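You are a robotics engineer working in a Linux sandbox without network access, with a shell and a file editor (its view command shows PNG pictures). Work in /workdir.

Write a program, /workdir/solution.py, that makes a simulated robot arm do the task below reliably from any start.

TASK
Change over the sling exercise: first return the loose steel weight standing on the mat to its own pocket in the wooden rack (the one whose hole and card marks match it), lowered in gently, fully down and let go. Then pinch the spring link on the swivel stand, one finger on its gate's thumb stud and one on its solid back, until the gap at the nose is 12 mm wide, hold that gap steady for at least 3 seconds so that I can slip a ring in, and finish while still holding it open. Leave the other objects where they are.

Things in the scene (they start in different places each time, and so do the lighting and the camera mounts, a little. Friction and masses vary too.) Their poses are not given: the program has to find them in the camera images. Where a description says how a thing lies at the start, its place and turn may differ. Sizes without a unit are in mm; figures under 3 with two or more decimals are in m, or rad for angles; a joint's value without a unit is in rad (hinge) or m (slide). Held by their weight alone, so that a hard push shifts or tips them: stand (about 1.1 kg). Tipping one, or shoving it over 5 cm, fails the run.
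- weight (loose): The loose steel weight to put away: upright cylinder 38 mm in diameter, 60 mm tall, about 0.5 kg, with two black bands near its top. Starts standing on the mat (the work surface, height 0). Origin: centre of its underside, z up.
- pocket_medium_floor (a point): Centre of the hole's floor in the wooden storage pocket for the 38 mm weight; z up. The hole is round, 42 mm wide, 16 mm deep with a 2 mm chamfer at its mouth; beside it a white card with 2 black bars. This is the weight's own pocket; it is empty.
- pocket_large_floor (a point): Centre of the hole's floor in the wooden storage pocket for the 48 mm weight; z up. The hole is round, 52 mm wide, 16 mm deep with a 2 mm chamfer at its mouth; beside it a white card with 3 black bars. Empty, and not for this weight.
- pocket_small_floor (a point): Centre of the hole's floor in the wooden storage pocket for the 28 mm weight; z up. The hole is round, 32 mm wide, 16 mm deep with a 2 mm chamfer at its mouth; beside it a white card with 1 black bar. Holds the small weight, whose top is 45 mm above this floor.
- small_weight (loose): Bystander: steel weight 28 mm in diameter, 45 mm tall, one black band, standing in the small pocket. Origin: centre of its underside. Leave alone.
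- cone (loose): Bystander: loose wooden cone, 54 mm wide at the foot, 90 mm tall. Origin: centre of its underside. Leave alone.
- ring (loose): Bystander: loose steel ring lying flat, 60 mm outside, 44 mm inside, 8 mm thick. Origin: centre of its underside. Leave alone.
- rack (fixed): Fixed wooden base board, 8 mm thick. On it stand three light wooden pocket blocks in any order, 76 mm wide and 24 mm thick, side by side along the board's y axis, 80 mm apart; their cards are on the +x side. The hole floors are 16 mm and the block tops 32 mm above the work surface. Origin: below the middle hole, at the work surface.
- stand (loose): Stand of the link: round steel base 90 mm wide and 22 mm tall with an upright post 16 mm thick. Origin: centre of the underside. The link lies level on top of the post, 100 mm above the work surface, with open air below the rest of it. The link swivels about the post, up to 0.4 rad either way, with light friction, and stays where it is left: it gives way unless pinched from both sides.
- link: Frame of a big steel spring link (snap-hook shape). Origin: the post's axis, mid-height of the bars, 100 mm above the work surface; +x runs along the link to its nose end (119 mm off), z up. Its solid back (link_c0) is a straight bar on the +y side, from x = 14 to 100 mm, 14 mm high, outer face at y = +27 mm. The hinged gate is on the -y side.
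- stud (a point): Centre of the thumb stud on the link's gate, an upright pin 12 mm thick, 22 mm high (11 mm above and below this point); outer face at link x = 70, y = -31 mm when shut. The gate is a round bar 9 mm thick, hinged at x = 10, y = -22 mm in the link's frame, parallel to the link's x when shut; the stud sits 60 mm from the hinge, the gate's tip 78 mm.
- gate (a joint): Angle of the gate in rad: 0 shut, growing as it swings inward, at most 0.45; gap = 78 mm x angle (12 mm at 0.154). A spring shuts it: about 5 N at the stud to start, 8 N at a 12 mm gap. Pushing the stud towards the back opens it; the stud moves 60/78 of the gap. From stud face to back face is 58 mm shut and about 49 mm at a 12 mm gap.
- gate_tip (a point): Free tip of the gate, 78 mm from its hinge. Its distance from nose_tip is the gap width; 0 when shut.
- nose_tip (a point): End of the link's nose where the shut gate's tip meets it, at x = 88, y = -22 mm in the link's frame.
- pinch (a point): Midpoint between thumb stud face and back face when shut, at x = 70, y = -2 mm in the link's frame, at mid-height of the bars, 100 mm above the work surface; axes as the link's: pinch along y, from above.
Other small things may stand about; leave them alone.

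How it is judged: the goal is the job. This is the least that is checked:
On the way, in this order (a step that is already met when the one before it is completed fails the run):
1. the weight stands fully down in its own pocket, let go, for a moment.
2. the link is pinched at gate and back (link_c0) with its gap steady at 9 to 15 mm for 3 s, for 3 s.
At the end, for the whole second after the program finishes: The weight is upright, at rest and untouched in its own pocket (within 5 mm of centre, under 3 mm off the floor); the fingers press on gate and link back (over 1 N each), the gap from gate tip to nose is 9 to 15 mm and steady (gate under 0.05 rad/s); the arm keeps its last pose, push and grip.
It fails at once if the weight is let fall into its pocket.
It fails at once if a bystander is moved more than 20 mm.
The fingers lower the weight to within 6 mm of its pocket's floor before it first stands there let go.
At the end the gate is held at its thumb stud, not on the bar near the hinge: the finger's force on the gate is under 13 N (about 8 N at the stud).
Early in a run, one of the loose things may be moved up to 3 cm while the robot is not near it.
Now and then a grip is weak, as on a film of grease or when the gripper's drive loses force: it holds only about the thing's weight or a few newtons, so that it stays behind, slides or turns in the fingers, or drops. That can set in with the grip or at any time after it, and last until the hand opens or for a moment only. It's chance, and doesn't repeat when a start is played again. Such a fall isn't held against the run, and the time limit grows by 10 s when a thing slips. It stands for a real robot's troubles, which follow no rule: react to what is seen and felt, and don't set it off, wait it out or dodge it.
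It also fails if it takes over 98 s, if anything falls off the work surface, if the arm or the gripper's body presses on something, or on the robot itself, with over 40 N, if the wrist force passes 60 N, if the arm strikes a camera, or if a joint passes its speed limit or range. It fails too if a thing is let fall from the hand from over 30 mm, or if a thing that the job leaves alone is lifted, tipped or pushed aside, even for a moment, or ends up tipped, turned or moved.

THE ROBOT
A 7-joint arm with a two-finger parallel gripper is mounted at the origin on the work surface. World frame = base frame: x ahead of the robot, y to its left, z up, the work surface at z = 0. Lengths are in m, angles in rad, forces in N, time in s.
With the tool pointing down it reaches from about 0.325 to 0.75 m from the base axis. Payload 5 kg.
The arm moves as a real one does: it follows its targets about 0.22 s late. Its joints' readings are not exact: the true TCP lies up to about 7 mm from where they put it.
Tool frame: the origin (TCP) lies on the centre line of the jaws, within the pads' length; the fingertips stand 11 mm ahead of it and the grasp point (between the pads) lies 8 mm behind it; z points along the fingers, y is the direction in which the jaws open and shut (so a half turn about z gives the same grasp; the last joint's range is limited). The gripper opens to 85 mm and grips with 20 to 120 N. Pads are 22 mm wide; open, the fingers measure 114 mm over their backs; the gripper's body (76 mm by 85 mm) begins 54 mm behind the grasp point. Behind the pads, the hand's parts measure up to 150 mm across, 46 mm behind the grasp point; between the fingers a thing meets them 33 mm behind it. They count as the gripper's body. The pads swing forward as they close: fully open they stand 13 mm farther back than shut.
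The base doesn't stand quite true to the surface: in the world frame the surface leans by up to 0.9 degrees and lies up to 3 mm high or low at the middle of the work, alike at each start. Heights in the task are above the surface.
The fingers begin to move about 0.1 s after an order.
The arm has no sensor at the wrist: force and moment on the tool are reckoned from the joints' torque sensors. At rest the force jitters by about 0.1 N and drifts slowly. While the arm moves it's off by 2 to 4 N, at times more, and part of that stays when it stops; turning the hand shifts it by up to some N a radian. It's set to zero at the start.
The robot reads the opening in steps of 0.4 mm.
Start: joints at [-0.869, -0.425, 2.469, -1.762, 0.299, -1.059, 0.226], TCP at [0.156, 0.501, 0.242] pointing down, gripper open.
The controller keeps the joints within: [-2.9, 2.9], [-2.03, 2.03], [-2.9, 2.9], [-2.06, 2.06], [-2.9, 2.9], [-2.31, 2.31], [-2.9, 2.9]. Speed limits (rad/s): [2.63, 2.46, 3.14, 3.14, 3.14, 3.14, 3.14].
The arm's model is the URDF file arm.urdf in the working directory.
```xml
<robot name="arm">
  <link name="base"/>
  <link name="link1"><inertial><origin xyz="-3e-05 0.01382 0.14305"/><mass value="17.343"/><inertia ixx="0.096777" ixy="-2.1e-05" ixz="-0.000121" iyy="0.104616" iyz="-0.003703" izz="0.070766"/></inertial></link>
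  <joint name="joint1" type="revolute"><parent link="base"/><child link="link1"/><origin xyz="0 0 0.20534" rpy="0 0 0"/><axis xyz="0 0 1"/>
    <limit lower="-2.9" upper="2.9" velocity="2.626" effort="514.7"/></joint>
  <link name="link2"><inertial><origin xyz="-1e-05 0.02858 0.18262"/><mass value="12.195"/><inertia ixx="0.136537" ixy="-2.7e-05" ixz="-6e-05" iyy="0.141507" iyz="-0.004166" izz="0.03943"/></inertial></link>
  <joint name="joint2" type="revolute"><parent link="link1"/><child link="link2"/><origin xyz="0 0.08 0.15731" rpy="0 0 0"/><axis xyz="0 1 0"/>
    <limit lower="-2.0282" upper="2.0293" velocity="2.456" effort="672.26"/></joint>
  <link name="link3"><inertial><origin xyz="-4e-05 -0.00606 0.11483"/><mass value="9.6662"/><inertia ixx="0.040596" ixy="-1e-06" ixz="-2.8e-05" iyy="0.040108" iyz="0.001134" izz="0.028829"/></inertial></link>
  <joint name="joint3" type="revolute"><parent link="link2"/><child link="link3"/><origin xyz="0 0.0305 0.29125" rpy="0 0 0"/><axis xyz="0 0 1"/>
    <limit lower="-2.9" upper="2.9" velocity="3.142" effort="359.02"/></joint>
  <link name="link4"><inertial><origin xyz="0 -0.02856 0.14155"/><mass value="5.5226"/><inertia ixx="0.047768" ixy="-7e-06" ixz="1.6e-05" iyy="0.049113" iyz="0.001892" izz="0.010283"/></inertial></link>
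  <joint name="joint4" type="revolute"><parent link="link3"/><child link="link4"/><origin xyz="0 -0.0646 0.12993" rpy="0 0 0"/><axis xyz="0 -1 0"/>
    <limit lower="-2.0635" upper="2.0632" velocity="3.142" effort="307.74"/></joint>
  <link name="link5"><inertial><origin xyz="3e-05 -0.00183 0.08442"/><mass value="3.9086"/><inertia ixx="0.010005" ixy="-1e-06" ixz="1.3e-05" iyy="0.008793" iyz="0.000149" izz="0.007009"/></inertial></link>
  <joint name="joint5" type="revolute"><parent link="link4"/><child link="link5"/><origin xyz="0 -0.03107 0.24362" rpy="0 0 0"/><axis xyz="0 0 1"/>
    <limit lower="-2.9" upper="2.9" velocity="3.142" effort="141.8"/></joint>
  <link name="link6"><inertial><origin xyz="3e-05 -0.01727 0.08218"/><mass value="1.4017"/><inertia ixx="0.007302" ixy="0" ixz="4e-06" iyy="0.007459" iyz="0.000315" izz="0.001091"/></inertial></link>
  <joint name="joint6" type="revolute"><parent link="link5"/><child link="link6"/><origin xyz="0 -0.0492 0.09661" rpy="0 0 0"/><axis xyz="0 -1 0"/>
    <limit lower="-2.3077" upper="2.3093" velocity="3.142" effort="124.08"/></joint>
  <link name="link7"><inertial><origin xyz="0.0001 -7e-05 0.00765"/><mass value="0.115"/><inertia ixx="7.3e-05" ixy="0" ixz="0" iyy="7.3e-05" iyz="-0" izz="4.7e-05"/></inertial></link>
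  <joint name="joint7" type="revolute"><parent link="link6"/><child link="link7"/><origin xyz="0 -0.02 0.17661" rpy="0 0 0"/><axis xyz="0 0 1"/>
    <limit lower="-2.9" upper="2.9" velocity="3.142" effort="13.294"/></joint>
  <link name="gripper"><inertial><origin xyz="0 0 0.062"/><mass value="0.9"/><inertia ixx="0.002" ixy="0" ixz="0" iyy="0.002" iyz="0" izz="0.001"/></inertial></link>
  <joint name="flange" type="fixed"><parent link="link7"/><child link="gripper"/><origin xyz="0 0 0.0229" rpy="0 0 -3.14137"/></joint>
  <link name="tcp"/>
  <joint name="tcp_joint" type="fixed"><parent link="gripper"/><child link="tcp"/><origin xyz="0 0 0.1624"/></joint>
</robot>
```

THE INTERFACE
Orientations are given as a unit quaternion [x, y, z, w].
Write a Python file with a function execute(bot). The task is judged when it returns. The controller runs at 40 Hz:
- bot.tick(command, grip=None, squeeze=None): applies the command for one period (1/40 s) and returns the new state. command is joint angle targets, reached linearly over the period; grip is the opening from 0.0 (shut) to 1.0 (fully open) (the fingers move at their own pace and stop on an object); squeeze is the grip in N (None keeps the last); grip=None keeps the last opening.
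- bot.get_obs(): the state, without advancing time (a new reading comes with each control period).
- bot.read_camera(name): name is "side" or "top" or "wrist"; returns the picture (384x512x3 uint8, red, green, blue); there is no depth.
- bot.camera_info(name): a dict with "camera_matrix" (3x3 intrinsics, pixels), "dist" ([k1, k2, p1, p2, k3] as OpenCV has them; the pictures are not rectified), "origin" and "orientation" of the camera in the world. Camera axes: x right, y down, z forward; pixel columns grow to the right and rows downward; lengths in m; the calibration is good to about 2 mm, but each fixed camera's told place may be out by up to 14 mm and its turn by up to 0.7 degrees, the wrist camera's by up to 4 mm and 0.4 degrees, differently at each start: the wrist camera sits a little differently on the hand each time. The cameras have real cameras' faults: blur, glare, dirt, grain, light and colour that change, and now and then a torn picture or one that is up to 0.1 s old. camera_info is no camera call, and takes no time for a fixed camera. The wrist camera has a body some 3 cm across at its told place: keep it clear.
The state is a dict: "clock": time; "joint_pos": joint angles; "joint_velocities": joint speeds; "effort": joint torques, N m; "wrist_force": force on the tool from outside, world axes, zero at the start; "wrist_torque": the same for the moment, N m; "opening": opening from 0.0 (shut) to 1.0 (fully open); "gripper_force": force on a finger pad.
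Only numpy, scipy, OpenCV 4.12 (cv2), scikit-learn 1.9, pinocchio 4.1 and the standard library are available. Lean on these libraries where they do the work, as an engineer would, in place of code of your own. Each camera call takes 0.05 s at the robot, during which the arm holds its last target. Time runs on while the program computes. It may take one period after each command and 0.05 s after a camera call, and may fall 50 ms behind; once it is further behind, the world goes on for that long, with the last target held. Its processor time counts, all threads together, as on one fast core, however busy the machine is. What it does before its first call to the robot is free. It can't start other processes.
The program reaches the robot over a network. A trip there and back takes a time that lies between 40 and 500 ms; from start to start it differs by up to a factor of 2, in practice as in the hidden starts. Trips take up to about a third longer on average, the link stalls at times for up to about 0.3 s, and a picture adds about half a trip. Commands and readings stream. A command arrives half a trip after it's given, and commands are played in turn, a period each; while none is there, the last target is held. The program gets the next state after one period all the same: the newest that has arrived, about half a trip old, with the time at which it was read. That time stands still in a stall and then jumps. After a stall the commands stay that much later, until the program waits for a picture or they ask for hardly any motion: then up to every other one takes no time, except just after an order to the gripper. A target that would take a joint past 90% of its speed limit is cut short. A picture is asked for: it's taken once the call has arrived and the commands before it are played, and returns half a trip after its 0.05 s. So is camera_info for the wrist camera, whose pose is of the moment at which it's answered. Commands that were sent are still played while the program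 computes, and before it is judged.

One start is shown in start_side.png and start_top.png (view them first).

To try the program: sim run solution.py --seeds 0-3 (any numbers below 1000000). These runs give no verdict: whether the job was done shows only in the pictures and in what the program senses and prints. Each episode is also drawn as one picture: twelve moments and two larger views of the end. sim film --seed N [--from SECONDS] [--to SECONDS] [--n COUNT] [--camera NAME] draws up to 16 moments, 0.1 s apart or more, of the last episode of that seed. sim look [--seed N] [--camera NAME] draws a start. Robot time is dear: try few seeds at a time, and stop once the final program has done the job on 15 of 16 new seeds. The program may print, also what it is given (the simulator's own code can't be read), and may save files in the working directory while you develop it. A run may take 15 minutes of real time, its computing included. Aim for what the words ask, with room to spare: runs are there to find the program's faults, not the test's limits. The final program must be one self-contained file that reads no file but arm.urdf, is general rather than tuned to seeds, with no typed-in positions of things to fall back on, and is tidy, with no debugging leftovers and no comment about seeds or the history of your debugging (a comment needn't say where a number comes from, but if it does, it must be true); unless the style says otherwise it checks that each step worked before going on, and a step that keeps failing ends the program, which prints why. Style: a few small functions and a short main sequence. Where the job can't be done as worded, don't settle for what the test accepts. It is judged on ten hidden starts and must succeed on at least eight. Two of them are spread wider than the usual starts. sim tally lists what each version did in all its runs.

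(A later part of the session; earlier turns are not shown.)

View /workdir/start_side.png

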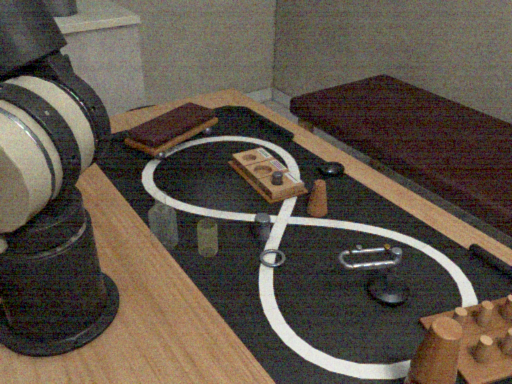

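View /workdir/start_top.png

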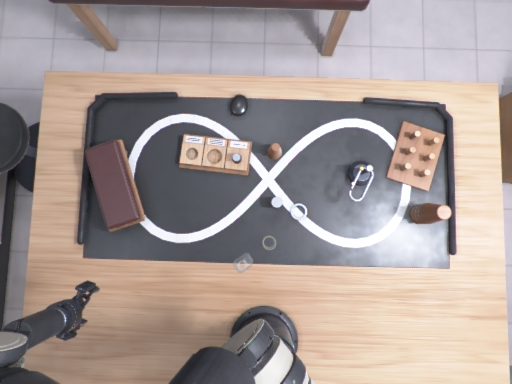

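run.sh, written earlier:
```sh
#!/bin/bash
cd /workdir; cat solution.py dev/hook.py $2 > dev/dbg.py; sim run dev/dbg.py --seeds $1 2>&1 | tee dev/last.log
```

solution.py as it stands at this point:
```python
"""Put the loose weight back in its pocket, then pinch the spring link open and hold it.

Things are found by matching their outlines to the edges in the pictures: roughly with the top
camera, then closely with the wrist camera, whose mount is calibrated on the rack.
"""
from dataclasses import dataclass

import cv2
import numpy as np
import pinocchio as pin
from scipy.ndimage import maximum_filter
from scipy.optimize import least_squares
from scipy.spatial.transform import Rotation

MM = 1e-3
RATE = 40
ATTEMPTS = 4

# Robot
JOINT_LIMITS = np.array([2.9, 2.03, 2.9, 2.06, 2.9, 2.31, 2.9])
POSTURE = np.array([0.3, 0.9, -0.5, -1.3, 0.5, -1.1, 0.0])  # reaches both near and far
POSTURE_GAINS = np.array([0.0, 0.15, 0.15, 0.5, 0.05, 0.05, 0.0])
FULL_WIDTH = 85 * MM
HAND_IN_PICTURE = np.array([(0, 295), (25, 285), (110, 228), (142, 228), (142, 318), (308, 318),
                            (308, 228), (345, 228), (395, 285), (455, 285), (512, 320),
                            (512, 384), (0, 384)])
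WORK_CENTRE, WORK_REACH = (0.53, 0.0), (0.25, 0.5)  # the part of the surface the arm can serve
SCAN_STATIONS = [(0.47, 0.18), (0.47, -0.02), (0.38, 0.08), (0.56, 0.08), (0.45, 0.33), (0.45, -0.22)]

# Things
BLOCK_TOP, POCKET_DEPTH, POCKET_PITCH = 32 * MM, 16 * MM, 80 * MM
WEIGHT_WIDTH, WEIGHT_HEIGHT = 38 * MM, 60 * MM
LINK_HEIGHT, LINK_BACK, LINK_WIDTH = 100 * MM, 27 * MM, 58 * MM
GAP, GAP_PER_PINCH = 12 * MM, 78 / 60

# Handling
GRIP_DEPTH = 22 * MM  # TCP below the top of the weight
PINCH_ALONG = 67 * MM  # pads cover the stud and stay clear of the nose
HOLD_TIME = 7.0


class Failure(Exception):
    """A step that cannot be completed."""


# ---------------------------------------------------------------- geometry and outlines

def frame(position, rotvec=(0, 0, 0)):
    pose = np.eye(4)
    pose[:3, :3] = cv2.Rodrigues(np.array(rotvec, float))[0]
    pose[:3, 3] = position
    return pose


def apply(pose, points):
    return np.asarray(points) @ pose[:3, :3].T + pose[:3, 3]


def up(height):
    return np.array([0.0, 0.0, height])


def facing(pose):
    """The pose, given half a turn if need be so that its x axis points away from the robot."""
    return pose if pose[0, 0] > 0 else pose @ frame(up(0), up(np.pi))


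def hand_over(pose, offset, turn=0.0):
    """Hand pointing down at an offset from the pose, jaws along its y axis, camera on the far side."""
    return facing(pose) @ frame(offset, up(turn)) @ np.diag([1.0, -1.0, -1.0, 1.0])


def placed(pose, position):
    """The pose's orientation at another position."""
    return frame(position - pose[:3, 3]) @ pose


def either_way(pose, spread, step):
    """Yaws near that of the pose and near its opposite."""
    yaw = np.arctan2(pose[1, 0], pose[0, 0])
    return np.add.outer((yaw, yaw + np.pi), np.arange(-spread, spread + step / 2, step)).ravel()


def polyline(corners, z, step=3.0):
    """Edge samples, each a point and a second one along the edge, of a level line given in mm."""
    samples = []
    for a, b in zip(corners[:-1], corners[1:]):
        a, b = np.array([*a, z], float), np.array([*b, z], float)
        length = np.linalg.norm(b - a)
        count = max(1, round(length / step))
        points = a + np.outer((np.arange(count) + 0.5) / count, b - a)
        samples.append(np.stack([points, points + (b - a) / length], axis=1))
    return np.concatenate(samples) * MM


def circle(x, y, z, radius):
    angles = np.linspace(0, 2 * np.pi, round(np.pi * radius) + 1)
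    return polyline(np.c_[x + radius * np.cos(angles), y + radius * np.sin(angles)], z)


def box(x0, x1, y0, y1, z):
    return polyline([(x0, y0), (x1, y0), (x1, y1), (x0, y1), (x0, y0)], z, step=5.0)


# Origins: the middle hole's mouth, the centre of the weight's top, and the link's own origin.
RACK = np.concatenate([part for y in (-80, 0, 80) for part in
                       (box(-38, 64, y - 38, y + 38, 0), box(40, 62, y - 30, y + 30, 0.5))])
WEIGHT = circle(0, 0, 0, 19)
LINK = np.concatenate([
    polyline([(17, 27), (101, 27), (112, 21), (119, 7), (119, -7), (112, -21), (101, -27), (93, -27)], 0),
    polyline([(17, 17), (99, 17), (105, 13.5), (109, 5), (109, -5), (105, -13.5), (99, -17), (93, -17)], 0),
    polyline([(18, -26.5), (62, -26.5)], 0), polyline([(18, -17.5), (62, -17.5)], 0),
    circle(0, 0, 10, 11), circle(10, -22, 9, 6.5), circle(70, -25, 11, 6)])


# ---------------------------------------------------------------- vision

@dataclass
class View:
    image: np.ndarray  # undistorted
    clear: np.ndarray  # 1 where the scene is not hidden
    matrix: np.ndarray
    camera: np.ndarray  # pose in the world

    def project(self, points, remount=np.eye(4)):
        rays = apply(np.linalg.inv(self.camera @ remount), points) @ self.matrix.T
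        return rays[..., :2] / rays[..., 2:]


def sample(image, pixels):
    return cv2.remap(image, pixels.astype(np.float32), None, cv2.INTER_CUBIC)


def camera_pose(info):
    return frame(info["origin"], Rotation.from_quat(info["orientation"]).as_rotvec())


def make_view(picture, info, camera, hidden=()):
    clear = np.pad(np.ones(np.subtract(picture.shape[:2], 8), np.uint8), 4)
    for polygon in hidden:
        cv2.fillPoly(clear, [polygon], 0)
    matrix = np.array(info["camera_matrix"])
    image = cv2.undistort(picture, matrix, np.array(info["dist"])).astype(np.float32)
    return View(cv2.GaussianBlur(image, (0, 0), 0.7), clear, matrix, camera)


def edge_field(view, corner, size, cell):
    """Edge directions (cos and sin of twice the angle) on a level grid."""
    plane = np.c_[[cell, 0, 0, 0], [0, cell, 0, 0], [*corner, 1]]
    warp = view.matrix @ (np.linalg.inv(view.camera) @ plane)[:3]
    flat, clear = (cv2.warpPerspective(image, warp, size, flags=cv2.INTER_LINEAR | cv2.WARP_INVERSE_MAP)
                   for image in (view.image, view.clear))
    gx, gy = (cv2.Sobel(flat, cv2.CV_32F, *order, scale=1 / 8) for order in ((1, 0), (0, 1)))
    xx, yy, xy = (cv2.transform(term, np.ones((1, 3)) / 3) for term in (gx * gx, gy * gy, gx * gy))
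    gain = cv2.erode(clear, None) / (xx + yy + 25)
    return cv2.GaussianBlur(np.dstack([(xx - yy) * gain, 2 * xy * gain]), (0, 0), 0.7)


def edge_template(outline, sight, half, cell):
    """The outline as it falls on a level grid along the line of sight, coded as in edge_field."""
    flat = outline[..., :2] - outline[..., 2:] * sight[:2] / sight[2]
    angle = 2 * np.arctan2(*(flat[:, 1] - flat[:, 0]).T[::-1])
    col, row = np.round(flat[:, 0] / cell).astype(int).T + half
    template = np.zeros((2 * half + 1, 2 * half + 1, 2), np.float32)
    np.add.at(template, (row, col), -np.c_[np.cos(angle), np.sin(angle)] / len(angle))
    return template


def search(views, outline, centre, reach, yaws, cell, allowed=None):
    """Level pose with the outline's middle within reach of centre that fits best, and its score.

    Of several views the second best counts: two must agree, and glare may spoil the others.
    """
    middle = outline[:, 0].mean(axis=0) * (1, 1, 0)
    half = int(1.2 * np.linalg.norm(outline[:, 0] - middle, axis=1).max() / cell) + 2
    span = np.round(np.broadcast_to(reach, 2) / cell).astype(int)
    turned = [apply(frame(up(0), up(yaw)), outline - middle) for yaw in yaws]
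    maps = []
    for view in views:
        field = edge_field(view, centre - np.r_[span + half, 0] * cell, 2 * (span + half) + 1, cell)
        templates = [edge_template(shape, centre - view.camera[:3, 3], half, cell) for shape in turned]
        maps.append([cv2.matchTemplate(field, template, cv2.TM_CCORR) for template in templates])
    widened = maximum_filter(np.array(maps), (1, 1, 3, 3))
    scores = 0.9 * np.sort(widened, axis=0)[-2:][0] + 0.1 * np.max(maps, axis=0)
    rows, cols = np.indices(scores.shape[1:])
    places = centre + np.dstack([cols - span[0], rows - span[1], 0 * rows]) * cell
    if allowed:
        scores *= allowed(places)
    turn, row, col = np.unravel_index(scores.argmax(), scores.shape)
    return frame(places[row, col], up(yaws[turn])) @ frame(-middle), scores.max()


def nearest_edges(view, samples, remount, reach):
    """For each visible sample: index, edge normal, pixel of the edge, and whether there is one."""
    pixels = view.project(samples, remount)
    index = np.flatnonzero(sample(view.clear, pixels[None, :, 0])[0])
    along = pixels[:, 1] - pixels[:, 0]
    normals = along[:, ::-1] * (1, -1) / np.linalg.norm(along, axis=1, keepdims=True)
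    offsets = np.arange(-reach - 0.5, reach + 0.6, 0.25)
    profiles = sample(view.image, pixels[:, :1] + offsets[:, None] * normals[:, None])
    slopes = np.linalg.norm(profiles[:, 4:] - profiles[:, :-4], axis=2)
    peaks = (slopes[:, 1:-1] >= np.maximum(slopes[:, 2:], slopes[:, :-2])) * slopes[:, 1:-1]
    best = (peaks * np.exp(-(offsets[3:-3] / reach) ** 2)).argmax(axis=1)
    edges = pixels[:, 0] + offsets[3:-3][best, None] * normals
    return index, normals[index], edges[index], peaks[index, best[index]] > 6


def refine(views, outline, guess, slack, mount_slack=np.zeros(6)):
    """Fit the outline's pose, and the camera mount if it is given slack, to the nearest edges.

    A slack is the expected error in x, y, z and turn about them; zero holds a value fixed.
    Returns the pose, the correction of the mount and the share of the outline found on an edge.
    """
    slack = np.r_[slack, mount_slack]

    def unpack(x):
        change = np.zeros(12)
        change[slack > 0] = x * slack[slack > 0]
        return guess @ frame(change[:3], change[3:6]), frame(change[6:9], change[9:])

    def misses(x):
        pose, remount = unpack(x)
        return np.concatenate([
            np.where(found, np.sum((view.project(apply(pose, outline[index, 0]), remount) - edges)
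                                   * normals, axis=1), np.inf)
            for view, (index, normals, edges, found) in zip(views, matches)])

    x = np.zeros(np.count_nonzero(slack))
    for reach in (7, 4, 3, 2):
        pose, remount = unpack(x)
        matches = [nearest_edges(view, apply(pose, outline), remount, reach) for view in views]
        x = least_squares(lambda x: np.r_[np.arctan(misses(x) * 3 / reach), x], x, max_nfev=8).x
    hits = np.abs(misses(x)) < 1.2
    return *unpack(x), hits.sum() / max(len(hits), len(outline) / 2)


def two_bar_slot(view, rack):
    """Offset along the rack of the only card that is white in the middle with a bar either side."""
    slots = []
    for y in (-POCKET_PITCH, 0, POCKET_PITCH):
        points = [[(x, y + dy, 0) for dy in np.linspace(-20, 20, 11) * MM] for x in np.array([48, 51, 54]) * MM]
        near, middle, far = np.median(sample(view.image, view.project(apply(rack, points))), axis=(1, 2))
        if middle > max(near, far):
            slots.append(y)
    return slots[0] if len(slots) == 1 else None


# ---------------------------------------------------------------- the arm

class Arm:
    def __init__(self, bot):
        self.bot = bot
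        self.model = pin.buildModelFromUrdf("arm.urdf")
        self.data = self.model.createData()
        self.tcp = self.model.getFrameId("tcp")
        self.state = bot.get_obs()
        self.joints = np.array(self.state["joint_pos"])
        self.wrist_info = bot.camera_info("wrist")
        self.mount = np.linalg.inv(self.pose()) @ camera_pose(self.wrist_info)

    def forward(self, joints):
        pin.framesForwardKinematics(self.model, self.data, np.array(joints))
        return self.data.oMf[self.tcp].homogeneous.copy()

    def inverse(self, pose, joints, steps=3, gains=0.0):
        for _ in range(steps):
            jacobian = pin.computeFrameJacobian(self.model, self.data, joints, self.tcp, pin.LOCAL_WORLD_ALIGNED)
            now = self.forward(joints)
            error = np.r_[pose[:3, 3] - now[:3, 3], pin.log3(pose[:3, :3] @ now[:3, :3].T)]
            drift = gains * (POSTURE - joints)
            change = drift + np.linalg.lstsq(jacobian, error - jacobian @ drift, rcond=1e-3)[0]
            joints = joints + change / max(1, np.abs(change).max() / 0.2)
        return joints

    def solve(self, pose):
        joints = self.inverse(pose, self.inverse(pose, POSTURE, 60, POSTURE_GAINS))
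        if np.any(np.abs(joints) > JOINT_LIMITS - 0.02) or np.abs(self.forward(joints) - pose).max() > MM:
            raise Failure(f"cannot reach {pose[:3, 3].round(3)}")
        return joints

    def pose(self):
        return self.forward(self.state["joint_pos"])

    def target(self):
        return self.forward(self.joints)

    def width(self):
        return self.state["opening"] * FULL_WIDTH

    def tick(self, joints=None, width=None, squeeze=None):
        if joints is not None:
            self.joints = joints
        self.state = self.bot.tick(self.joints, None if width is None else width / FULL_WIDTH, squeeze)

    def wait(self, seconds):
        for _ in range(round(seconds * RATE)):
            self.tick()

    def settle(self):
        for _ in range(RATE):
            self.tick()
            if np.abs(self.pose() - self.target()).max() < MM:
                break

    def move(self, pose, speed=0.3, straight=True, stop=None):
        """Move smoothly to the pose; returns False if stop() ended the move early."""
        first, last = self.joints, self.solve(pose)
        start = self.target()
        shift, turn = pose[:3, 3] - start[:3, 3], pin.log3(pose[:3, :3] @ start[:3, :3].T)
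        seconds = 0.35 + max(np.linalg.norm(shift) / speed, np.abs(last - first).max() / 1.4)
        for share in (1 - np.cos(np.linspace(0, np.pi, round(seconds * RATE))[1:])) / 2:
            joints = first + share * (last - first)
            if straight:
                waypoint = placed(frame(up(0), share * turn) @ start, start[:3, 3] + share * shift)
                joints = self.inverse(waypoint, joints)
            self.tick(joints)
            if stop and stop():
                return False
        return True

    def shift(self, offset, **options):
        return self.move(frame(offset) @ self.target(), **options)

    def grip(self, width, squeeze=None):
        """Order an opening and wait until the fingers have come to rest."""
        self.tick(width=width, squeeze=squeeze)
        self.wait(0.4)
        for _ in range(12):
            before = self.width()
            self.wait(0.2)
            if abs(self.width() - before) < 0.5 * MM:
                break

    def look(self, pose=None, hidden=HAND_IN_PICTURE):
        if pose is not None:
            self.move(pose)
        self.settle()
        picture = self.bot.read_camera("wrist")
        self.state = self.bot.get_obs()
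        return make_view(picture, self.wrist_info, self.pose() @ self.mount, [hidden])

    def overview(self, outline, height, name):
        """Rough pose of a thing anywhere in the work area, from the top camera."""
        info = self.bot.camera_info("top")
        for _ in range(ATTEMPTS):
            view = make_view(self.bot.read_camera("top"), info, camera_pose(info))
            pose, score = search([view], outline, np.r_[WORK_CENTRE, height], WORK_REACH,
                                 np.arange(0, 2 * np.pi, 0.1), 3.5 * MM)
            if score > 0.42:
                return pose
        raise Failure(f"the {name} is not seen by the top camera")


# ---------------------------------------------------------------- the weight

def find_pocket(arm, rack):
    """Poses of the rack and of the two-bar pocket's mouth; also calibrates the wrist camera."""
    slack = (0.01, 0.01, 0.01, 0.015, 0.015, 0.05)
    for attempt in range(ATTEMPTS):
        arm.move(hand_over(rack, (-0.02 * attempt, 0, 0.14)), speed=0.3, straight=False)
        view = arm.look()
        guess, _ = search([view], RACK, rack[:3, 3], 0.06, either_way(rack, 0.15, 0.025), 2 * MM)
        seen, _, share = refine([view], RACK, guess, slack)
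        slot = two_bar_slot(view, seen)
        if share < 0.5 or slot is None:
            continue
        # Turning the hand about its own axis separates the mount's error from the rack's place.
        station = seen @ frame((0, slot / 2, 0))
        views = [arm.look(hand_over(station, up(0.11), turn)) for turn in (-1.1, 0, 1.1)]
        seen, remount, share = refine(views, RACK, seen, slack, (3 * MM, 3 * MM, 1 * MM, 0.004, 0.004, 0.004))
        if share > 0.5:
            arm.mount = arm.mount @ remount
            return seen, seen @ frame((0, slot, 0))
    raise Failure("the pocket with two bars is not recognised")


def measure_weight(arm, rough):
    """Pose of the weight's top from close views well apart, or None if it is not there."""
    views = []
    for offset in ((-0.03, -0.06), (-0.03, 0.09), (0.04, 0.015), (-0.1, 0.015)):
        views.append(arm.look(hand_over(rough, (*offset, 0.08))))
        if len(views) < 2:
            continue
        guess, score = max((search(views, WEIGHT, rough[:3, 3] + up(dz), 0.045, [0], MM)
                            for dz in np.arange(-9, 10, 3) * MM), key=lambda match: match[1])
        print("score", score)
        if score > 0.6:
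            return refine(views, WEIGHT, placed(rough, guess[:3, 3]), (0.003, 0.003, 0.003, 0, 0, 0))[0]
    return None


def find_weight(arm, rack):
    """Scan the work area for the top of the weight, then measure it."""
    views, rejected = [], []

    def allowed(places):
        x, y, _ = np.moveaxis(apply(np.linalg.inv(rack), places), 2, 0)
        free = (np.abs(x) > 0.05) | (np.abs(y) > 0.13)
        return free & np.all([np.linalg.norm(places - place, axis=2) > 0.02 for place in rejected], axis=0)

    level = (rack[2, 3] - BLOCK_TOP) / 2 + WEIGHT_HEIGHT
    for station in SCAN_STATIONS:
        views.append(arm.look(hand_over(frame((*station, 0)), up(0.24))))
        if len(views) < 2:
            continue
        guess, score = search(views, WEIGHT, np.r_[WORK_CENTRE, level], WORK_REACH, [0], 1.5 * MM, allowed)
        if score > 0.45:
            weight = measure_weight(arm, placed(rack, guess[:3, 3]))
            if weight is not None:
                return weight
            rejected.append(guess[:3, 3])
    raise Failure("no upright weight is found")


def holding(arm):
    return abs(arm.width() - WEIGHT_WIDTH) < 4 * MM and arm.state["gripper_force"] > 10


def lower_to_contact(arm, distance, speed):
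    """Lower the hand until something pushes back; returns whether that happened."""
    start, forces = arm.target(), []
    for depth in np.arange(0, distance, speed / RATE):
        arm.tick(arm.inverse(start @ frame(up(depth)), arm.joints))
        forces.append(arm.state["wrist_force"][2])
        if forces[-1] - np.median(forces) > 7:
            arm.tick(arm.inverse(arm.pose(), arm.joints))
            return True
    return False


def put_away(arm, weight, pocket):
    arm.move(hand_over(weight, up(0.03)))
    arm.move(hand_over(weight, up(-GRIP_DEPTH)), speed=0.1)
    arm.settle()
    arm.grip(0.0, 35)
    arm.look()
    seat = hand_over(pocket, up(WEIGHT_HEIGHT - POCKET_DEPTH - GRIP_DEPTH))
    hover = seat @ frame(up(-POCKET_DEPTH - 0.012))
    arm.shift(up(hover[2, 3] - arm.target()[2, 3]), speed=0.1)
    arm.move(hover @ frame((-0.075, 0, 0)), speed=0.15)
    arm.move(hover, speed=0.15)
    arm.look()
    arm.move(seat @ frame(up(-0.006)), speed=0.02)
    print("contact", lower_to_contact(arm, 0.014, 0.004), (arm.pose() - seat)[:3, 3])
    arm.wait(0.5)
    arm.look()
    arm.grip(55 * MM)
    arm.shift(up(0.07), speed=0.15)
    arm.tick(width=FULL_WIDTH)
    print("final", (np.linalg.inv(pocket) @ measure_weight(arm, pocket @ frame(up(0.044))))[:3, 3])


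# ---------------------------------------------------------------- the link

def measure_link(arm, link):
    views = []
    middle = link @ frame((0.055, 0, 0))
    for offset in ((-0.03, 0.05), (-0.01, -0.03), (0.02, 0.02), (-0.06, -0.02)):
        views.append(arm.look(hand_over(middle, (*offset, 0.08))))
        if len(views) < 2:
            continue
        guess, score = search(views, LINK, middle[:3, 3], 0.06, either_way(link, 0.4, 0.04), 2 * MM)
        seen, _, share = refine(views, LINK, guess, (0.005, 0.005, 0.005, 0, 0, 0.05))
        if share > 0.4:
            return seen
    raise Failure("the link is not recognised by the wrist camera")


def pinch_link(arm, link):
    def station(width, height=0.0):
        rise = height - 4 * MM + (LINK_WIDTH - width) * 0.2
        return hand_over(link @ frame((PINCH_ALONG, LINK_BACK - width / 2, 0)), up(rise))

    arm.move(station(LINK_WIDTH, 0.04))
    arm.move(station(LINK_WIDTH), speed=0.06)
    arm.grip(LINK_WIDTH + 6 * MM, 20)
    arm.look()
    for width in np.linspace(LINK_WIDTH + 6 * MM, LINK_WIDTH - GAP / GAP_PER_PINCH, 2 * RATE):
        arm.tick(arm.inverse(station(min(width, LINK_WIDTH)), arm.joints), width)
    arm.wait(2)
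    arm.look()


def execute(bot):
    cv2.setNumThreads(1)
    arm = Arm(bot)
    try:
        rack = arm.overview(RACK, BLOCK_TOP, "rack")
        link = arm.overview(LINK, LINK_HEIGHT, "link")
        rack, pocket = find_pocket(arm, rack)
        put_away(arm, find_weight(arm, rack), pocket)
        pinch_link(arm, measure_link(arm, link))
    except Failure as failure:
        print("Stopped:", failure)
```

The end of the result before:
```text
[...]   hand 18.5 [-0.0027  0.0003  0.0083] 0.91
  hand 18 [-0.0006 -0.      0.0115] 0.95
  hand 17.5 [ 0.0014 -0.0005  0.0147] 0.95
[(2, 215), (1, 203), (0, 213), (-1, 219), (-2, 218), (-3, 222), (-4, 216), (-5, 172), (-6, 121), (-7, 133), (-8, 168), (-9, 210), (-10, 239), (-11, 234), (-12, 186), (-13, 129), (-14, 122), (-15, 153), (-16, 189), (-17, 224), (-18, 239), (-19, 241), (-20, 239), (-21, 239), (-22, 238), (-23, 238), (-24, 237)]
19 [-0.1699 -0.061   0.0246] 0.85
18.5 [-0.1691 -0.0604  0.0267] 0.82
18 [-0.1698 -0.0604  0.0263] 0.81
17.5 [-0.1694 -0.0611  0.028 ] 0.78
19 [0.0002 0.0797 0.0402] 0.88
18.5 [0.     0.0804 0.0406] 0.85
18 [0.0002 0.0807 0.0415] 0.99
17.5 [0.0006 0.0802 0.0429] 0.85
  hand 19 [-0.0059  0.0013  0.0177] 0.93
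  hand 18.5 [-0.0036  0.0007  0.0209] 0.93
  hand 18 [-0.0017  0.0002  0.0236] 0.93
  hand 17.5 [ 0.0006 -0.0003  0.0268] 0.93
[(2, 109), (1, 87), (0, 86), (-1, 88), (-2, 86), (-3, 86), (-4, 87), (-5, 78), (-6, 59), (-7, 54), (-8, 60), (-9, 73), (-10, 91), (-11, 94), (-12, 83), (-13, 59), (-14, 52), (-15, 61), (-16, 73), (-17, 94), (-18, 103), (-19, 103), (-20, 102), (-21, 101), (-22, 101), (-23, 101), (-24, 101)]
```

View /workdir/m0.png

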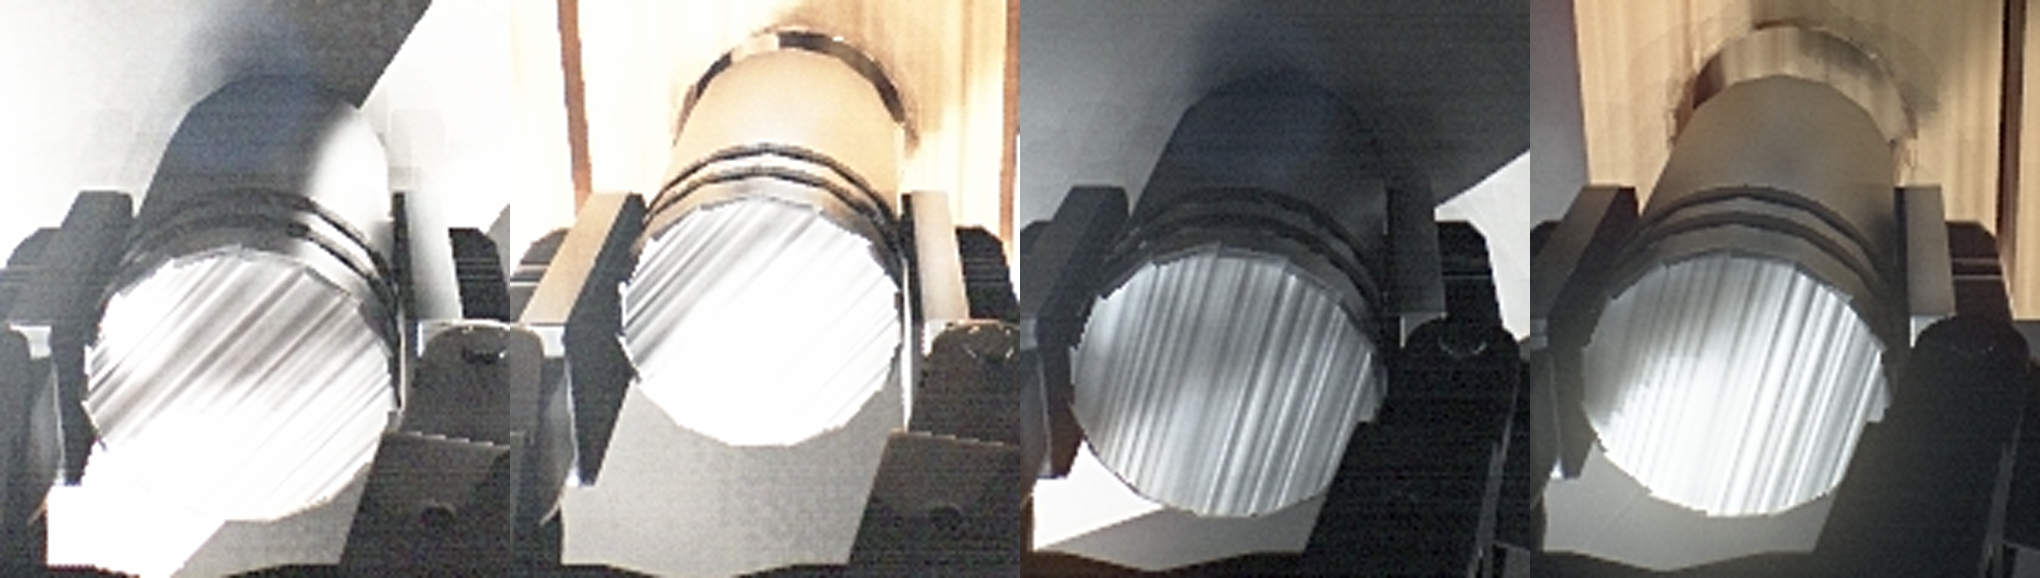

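```bash
cd /workdir; python3 - <<'E'
s=open('solution.py').read()
s=s.replace("WEIGHT = circle(0, 0, 0, 19)","WEIGHT = circle(0, 0, 0, 17.7)  # the top face, inside its bevel")
s=s.replace('''GRIP_DEPTH = 22 * MM  # TCP below the top of the weight
''','''GRIP_DEPTH = 22 * MM  # TCP below the top of the weight
APPROACH_WIDTH = 62 * MM
SQUEEZE = 22.0  # light, so that the weight slides in the fingers before a push gets hard
''').replace("HOLD_TIME = 7.0","PINCH_WIDTH = LINK_WIDTH - GAP / GAP_PER_PINCH\nPAD_SWING = 0.2  # pads' advance per unit of closing, at the link's width\nHOLD_TIME = 7.0")
s=s.replace('''    """A step that cannot be completed."""
''','''    """A step that cannot be completed."""


class Mishap(Exception):
    """A step that went wrong and is worth another try."""
''')
s=s.replace('''    def move(self, pose, speed=0.3, straight=True, stop=None):
        """Move smoothly to the pose; returns False if stop() ended the move early."""''','''    def move(self, pose, speed=0.3, straight=True, watch=None):
        """Move smoothly to the pose, calling watch(arm) on every step."""''').replace('''            if stop and stop():
                return False
        return True

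    def shift(self, offset, **options):
        return self.move(frame(offset) @ self.target(), **options)
''','''            if watch:
                watch(self)
''')
a=s.index('    def grip(');b=s.index('    def overview')
s=s[:a]+'''    def grip(self, width):
        """Bring the fingers to a width at a gentle pace and let them come to rest."""
        for step in np.linspace(self.width(), width, 20):
            self.tick(width=step)
        self.wait(0.5)

    def back_off(self):
        """Let go and rise clear of whatever is between the fingers."""
        self.settle()
        self.grip(APPROACH_WIDTH)
        self.move(frame(up(0.06)) @ self.target(), speed=0.15)
        self.tick(width=FULL_WIDTH)

    def look(self, pose=None, hidden=(HAND_IN_PICTURE,)):
        if pose is not None:
            self.move(pose)
        self.settle()
        picture = self.bot.read_camera("wrist")
        self.state = self.bot.get_obs()
        return make_view(picture, self.wrist_info, self.pose() @ self.mount, hidden)

'''+s[b:]
s=s.replace('''    def tick(self, joints=None, width=None, squeeze=None):
        if joints is not None:
            self.joints = joints
        self.state = self.bot.tick(self.joints, None if width is None else width / FULL_WIDTH, squeeze)''','''    def tick(self, joints=None, width=None):
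        if joints is not None:
            self.joints = joints
        opening = None if width is None else min(width / FULL_WIDTH, 1.0)
        self.state = self.bot.tick(self.joints, opening, SQUEEZE)''')
s=s.replace("return seen, seen @ frame((0, slot, 0))","return seen, facing(seen @ frame((0, slot, 0)))")
a=s.index('def measure_weight(')
s=s[:a]+'''def match_weight(views, rough, reach, heights, cell):
    """Pose of the weight's top that fits best at one of the heights above rough, and its score."""
    guess, score = max((search(views, WEIGHT, rough[:3, 3] + up(height), reach, [0], cell)
                        for height in heights), key=lambda match: match[1])
    top, _, _ = refine(views, WEIGHT, placed(rough, guess[:3, 3]), (0.002, 0.002, 0.002, 0, 0, 0))
    return top, score


def measure_weight(arm, rough, highest=0.01):
    """Pose of the weight's top from close views well apart, or None if it is not there."""
    views = []
    for offset in ((-0.03, -0.06), (-0.03, 0.09), (0.04, 0.015), (-0.1, 0.015)):
        views.append(arm.look(hand_over(rough, (*offset, 0.07 + highest))))
        if len(views) >= 2:
            top, score = match_weight(views, rough, 0.055, np.arange(-9 * MM, highest, 3 * MM), MM)
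            if score > 0.55:
                return top
    return None


def find_weight(arm, rack):
    """Scan the work area for the top of the weight, then measure it."""
    views, rejected = [], []

    def allowed(places):
        x, y, _ = np.moveaxis(apply(np.linalg.inv(rack), places), 2, 0)
        free = (np.abs(x) > 0.05) | (np.abs(y) > 0.13)
        return free & np.all([np.linalg.norm(places - place, axis=2) > 0.02 for place in rejected], axis=0)

    centre = at_height(rack, (*WORK_CENTRE, 0), WEIGHT_HEIGHT - BLOCK_TOP)[:3, 3]
    for station in SCAN_STATIONS:
        views.append(arm.look(hand_over(frame((*station, 0)), up(0.24))))
        if len(views) < 2:
            continue
        guess, score = search(views, WEIGHT, centre, WORK_REACH, [0], 1.5 * MM, allowed)
        if score > 0.42:
            weight = measure_weight(arm, placed(rack, guess[:3, 3]))
            if weight is not None:
                return weight
            rejected.append(guess[:3, 3])
    raise Failure("no upright weight is found")


def check_held(arm):
    if abs(arm.width() - WEIGHT_WIDTH) > 5 * MM:
        raise Mishap("the weight is not in the fingers")


def held_depth(arm, expected):
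    """How far the top of the held weight is above the TCP; less than before if it has slid."""
    view = arm.look(hidden=())
    check_held(arm)
    hand = arm.pose() @ FLIP
    top, score = match_weight([view], hand, 2 * MM, np.arange(-8, 32, 2) * MM, 0.5 * MM)
    return apply(np.linalg.inv(hand), top[:3, 3])[2] if score > 0.35 else expected


def carry(arm, place, height, depth, speed):
    """Bring the weight's underside to a height above the place."""
    arm.move(hand_over(place, up(height + WEIGHT_HEIGHT - depth)), speed, watch=check_held)


def set_down(arm, place, depth):
    """Lower the weight to the place, the last of the way by feel, and check that it got there."""
    carry(arm, place, 4 * MM, depth, 0.02)
    arm.settle()
    start, forces = arm.target(), []
    for drop in np.arange(0, 10 * MM, 3 * MM / RATE):
        arm.tick(arm.inverse(start @ frame(up(drop)), arm.joints))
        forces.append(arm.state["wrist_force"][2])
        if forces[-1] - np.median(forces) > 4:
            arm.tick(arm.inverse(arm.pose() @ frame(up(-0.2 * MM)), arm.joints))
            break
    depth = held_depth(arm, depth)
    if apply(np.linalg.inv(place), arm.pose()[:3, 3])[2] + depth - WEIGHT_HEIGHT > 5 * MM:
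        raise Mishap("the weight did not go fully down")


def transfer(arm, weight, pocket):
    """Pick up the weight and lower it into the pocket."""
    arm.tick(width=APPROACH_WIDTH)
    arm.move(hand_over(weight, up(0.03)))
    arm.move(hand_over(weight, up(-GRIP_DEPTH)), speed=0.08)
    arm.settle()
    arm.grip(WEIGHT_WIDTH - 10 * MM)
    check_held(arm)
    depth = held_depth(arm, GRIP_DEPTH)
    # From in front of the rack the weight can come in low, between the neighbouring pockets.
    x, y, _ = apply(np.linalg.inv(pocket), weight[:3, 3])
    in_front = x < -0.05
    height = 0.016 if in_front or abs(y) < POCKET_PITCH / 2 else 0.07
    carry(arm, pocket @ frame((x, y, 0)), height, depth, 0.08)
    if in_front:
        x = min(x, -0.08)
        carry(arm, pocket @ frame((x, 0, 0)), height, depth, 0.15)
        gripped, depth = depth, held_depth(arm, depth)
        if depth < gripped - 5 * MM:
            set_down(arm, pocket @ frame((x, 0, -BLOCK_TOP)), depth)
            raise Mishap("the weight slid in the fingers")
    carry(arm, pocket, height, depth, 0.15)
    set_down(arm, pocket @ frame(up(-POCKET_DEPTH)), held_depth(arm, depth))


def stow_weight(arm, rack, pocket):
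    weight = find_weight(arm, rack)
    for _ in range(ATTEMPTS):
        try:
            transfer(arm, weight, pocket)
            lowered = True
        except Mishap as mishap:
            print("Trying again:", mishap)
            lowered = False
        below_hand = at_height(pocket, arm.pose()[:3, 3], WEIGHT_HEIGHT - BLOCK_TOP)
        arm.back_off()
        weight = measure_weight(arm, below_hand, BLOCK_TOP + 0.006)
        if weight is None:
            weight = find_weight(arm, rack)
        error = apply(np.linalg.inv(pocket), weight[:3, 3]) - up(WEIGHT_HEIGHT - POCKET_DEPTH)
        if lowered and np.abs(error).max() < 5 * MM:
            return
    raise Failure("the weight could not be seated in its pocket")


# ---------------------------------------------------------------- the link

def measure_link(arm, link):
    views = []
    middle = link @ frame((0.055, 0, 0))
    for offset in ((-0.03, 0.06), (-0.01, -0.03), (0.03, 0.02), (-0.08, 0.0)):
        views.append(arm.look(hand_over(middle, (*offset, 0.08))))
        if len(views) < 2:
            continue
        guess, score = search(views, LINK, middle[:3, 3], 0.06, either_way(link, 0.4, 0.04), 2 * MM)
        seen, _, share = refine(views, LINK, guess, (0.005, 0.005, 0.005, 0, 0, 0.05))
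        if score > 0.35 and share > 0.5:
            return seen
    raise Failure("the link is not recognised by the wrist camera")


def pinch(arm, link):
    """Close on stud and back. The hand moves along so that the finger on the back stays put."""
    def station(width, height=-4 * MM):
        width = min(width, LINK_WIDTH)
        between = link @ frame((PINCH_ALONG, LINK_BACK - width / 2, 0))
        return hand_over(between, up(height + (LINK_WIDTH - width) * PAD_SWING))

    arm.move(station(LINK_WIDTH, 0.04))
    arm.move(station(LINK_WIDTH), speed=0.06)
    arm.grip(LINK_WIDTH + 6 * MM)
    widths = np.pad(np.linspace(LINK_WIDTH + 6 * MM, PINCH_WIDTH, 2 * RATE), ARM_LEAD, mode="edge")
    for arm_width, finger_width in zip(widths[ARM_LEAD:], widths):
        arm.tick(arm.inverse(station(arm_width), arm.joints), finger_width)
    arm.wait(0.8)


def hold_gap(arm):
    """Hold still, checking that the width is right and the force is that of the spring at the stud."""
    readings = []
    for _ in range(round(HOLD_TIME * RATE)):
        arm.tick()
        readings.append((arm.width(), arm.state["gripper_force"]))
        width, force = np.median(readings[-5:], axis=0)
        if abs(width - PINCH_WIDTH) > MM or not 3 < force < 12:
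            raise Mishap(f"the pinch is {width / MM:.1f} mm wide at {force:.1f} N")
    print(f"Holding the gap at {(LINK_WIDTH - width) * GAP_PER_PINCH / MM:.1f} mm with {force:.1f} N")


def open_link(arm, link):
    for _ in range(ATTEMPTS):
        link = measure_link(arm, link)
        pinch(arm, link)
        try:
            return hold_gap(arm)
        except Mishap as mishap:
            print("Trying again:", mishap)
            arm.back_off()
    raise Failure("the link could not be held open")


def execute(bot):
    cv2.setNumThreads(1)
    arm = Arm(bot)
    try:
        rack = arm.overview(RACK, BLOCK_TOP, "rack")
        link = arm.overview(LINK, LINK_HEIGHT, "link")
        rack, pocket = find_pocket(arm, rack)
        stow_weight(arm, rack, pocket)
        open_link(arm, link)
    except Failure as failure:
        print("Stopped:", failure)
'''
s=s.replace("frame(offset, up(turn)) @ np.diag([1.0, -1.0, -1.0, 1.0])","frame(offset, up(turn)) @ FLIP")
s=s.replace("FULL_WIDTH = 85 * MM\n","FULL_WIDTH = 85 * MM\nFLIP = np.diag([1.0, -1.0, -1.0, 1.0])  # between an upright frame and a hand pointing down\nARM_LEAD = 7  # periods by which the arm answers later than the fingers\n")
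s=s.replace('''def either_way(''','''def at_height(pose, point, height):
    """The pose moved to the point, but at a height above its own xy plane."""
    return pose @ frame((*apply(np.linalg.inv(pose), point)[:2], height))


def either_way(''')
open('solution.py','w').write(s)
E
cat >> dev/hook.py <<'E'
_mw,_hg,_sd=match_weight,hold_gap,set_down
_A=[None]; _init=Arm.__init__
def _i2(self,b): _init(self,b); _A[0]=self
Arm.__init__=_i2
_fp=find_pocket; _P=[None]
def find_pocket(a,r):
    x=_fp(a,r); _P[0]=x[1]; _LOG['pocket']=x[1]; return x
_pr=print; _Q=[False]
def print(*a,**k):
    if not _Q[0]: _pr(*a,**k)
def match_weight(views,rough,*a):
    _Q[0]=True; t=_t.process_time(); top,s=_mw(views,rough,*a); _Q[0]=False
    rel=np.linalg.inv(rough if len(views)==1 else _P[0])@top
    print('%.1f'%_clk(),'HAND' if len(views)==1 else 'weight n%d'%len(views),(rel[:3,3]*1e3).round(1),'score %.2f cpu %.2f'%(s,_t.process_time()-t)); return top,s
def set_down(a,place,depth):
    n=len(_LOG['ticks']); _sd(a,place,depth); T=np.array(_LOG['ticks'][n:])
    print('  setdown err %.1f'%(1e3*(apply(np.linalg.inv(place),a.pose()[:3,3])[2]+depth-.06)),'Fmax',np.abs(T[:,7:10]-T[0,7:10]).max(0).round(1),'end',(T[-1,7:10]-T[0,7:10]).round(1))
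def hold_gap(a):
    T=np.array(_LOG['ticks'][-130:]); print('  pinch F',(T[:,7:10]-T[0,7:10]).min(0).round(1),(T[:,7:10]-T[0,7:10]).max(0).round(1))
    _hg(a); a.look(hidden=())
E
dev/run.sh 0-3
```

```text
seed 0: ran (60.79 s, 1.67 s of it while the program computed)
  peaks (forces smoothed over 0.04 s; joint_speed as a share of its limit): {'wrist_N': 18.97, 'joint_speed': 0.5}
  printed:
    data/r5624823677.pkl
    0.8 search rack n1 [0.663 0.148 0.032] 0.67 cpu 0.47
    1.4 search link n1 [ 0.5984 -0.276   0.1   ] 0.68 cpu 0.48
    5.1 search rack n1 [0.6545 0.1546 0.032 ] 0.70 cpu 0.09
    5.1 fit rack n1 [0.656  0.1529 0.0368] [ 0.0126 -0.0116 -0.1868] share 0.78 cpu 0.03 
    11.6 fit rack n3 [0.6573 0.1531 0.0364] [ 0.0073 -0.0183 -0.1862] share 0.77 cpu 0.10 [-0.002  -0.0008 -0.      0.0022  0.0037  0.0015]
    15.8 search weight n2 [0.4598 0.1198 0.0613] 0.33 cpu 0.10
    17.6 search weight n3 [0.4598 0.1213 0.0613] 0.55 cpu 0.15
    21.6 weight n2 [-188.8   12.1   26.3] score 0.43 cpu 0.09
    23.4 weight n3 [-188.6   11.7   26.5] score 0.67 cpu 0.12
    27.2 HAND [ 1.1 -0.7 26.4] score 0.64 cpu 0.06
    29.5 HAND [-1.2 -0.1 23.8] score 0.72 cpu 0.06
    32.2 HAND [-1.4 -0.2 23.8] score 0.74 cpu 0.06
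    36.5 HAND [-1.2 -0.1 23.9] score 0.76 cpu 0.07
      setdown err -0.5 Fmax [ 1.6  1.3 13. ] end [-1.6  1.  13. ]
    42.0 weight n2 [-0.4  0.6 40.9] score 0.63 cpu 0.17
    46.6 search link n2 [ 0.5997 -0.273   0.1   ] 0.55 cpu 0.20
    46.6 fit link n2 [ 0.5985 -0.2726  0.1024] [ 0.      0.     -2.8515] share 0.70 cpu 0.04 
      pinch F [-3.3 -0.6 -7.1] [0.1 2.8 3.1]
    Holding the gap at 12.0 mm with 8.0 N
    end 59.4167
seed 1: ran (58.73 s, 1.43 s of it while the program computed)
  peaks (forces smoothed over 0.04 s; joint_speed as a share of its limit): {'wrist_N': 16.81, 'joint_speed': 0.59}
  printed:
    data/r5624823588.pkl
    0.7 search rack n1 [0.5896 0.2575 0.032 ] 0.67 cpu 0.47
    1.4 search link n1 [ 0.5497 -0.2801  0.1   ] 0.63 cpu 0.44
    4.9 search rack n1 [0.603  0.2452 0.032 ] 0.79 cpu 0.10
    4.9 fit rack n1 [0.6046 0.2453 0.035 ] [ 0.0015 -0.0178  0.1881] share 0.92 cpu 0.03 
    11.3 fit rack n3 [0.6058 0.243  0.0345] [ 0.0018 -0.019   0.1882] share 0.97 cpu 0.08 [ 0.0024 -0.0008 -0.      0.0007  0.0007 -0.0001]
    15.8 search weight n2 [0.4509 0.1512 0.0598] 0.69 cpu 0.11
    20.1 weight n2 [-169.6 -140.9   27.6] score 0.72 cpu 0.08
    23.5 HAND [-0.2 -0.  23.3] score 0.69 cpu 0.06
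    26.8 HAND [-0.6 -0.  22.6] score 0.78 cpu 0.06
    29.1 HAND [-0.7 -0.1 22.5] score 0.80 cpu 0.05
    33.6 HAND [-0.6 -0.1 22.7] score 0.79 cpu 0.07
      setdown err -1.2 Fmax [ 4.   1.9 14.4] end [-4.  -1.9 14.4]
    39.1 weight n2 [ 0.3  0.3 42.6] score 0.79 cpu 0.16
    44.5 search link n2 [ 0.5653 -0.2956  0.1   ] 0.61 cpu 0.19
    44.5 fit link n2 [ 0.5642 -0.2965  0.099 ] [ 0.      0.     -2.6279] share 0.73 cpu 0.03 
      pinch F [-2.8 -0.7 -6.4] [0.9 3.  1.8]
    Holding the gap at 12.0 mm with 8.0 N
    end 57.3417
seed 2: ran (59.77 s, 1.32 s of it while the program computed)
  peaks (forces smoothed over 0.04 s; joint_speed as a share of its limit): {'wrist_N': 16.83, 'joint_speed': 0.55}
  printed:
    data/r5624824707.pkl
    0.9 search rack n1 [0.6385 0.176  0.032 ] 0.66 cpu 0.47
    1.5 search link n1 [ 0.6298 -0.2956  0.1   ] 0.60 cpu 0.43
    5.3 search rack n1 [0.6239 0.178  0.032 ] 0.77 cpu 0.10
    5.3 fit rack n1 [0.6252 0.1766 0.0341] [ 0.0038 -0.0186 -0.1596] share 0.97 cpu 0.03 
    12.1 fit rack n3 [0.627  0.1779 0.0332] [ 0.0064 -0.0177 -0.1599] share 0.97 cpu 0.08 [-0.0008 -0.0019 -0.0001  0.0007 -0.0019 -0.0002]
    16.7 search weight n2 [0.4899 0.1783 0.0588] 0.88 cpu 0.12
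    20.9 weight n2 [-136.6 -100.8   27.1] score 0.90 cpu 0.09
    24.5 HAND [ 2.5 -0.6 27.1] score 0.62 cpu 0.06
    27.4 HAND [ 2.3 -0.6 26.8] score 0.56 cpu 0.06
    29.6 HAND [ 1.5 -0.4 25.9] score 0.48 cpu 0.06
    33.0 HAND [ 1.6 -0.5 25.9] score 0.46 cpu 0.06
      setdown err 2.2 Fmax [2.8 2.8 9.6] end [0.1 1.6 9.6]
    38.9 weight n2 [ 0.3  0.8 42.2] score 0.80 cpu 0.16
    44.4 search link n2 [ 0.634  -0.2637  0.1   ] 0.63 cpu 0.18
    44.4 fit link n2 [ 0.6318 -0.2647  0.0988] [ 0.     -0.      2.4987] share 0.68 cpu 0.03 
      pinch F [-4.1 -1.8 -0.6] [0.3 3.1 8.2]
    Holding the gap at 12.0 mm with 7.9 N
    end 58.3833
seed 3: ran (60.14 s, 1.32 s of it while the program computed)
  peaks (forces smoothed over 0.04 s; joint_speed as a share of its limit): {'wrist_N': 20.83, 'joint_speed': 0.59}
  printed:
    data/r5624870261.pkl
    0.8 search rack n1 [0.6171 0.217  0.032 ] 0.68 cpu 0.45
    1.4 search link n1 [ 0.5957 -0.2472  0.1   ] 0.68 cpu 0.41
    5.0 search rack n1 [0.6202 0.2298 0.032 ] 0.81 cpu 0.10
    5.0 fit rack n1 [0.6203 0.2294 0.0366] [ 0.0088 -0.016   0.039 ] share 0.97 cpu 0.04 
    11.9 fit rack n3 [0.619  0.2296 0.0365] [ 0.0063 -0.0183  0.0392] share 0.97 cpu 0.09 [-0.0008  0.0013  0.      0.0014  0.0024  0.0008]
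    16.2 search weight n2 [0.4659 0.0806 0.0612] 0.80 cpu 0.10
    20.5 weight n2 [-159.  -142.9   27.9] score 0.75 cpu 0.08
    24.1 HAND [ 0.8 -0.1 25. ] score 0.62 cpu 0.05
    27.5 HAND [ 1.6 -0.4 25.8] score 0.71 cpu 0.06
    29.8 HAND [ 0.5 -0.  24.4] score 0.52 cpu 0.06
    33.7 HAND [ 0.5 -0.2 24.8] score 0.51 cpu 0.06
      setdown err 0.8 Fmax [ 1.7  1.6 11.1] end [-1.7 -1.4 11.1]
    39.4 weight n2 [ 0.4  1.3 42.8] score 0.72 cpu 0.16
    44.8 search link n2 [ 0.6002 -0.2344  0.1   ] 0.58 cpu 0.18
    44.8 fit link n2 [ 0.5979 -0.2353  0.1013] [ 0.     -0.      2.7965] share 0.71 cpu 0.04 
      pinch F [-4.3 -1.5 -0.3] [ 0.2  2.1 13.7]
    Holding the gap at 12.0 mm with 7.6 N
    end 58.725
seed 0 drawn, picture: /workdir/pics/film_17_0.png
seed 1 drawn, picture: /workdir/pics/film_17_1.png
seed 2 drawn, picture: /workdir/pics/film_17_2.png
seed 3 drawn, picture: /workdir/pics/film_17_3.png
4 run
```

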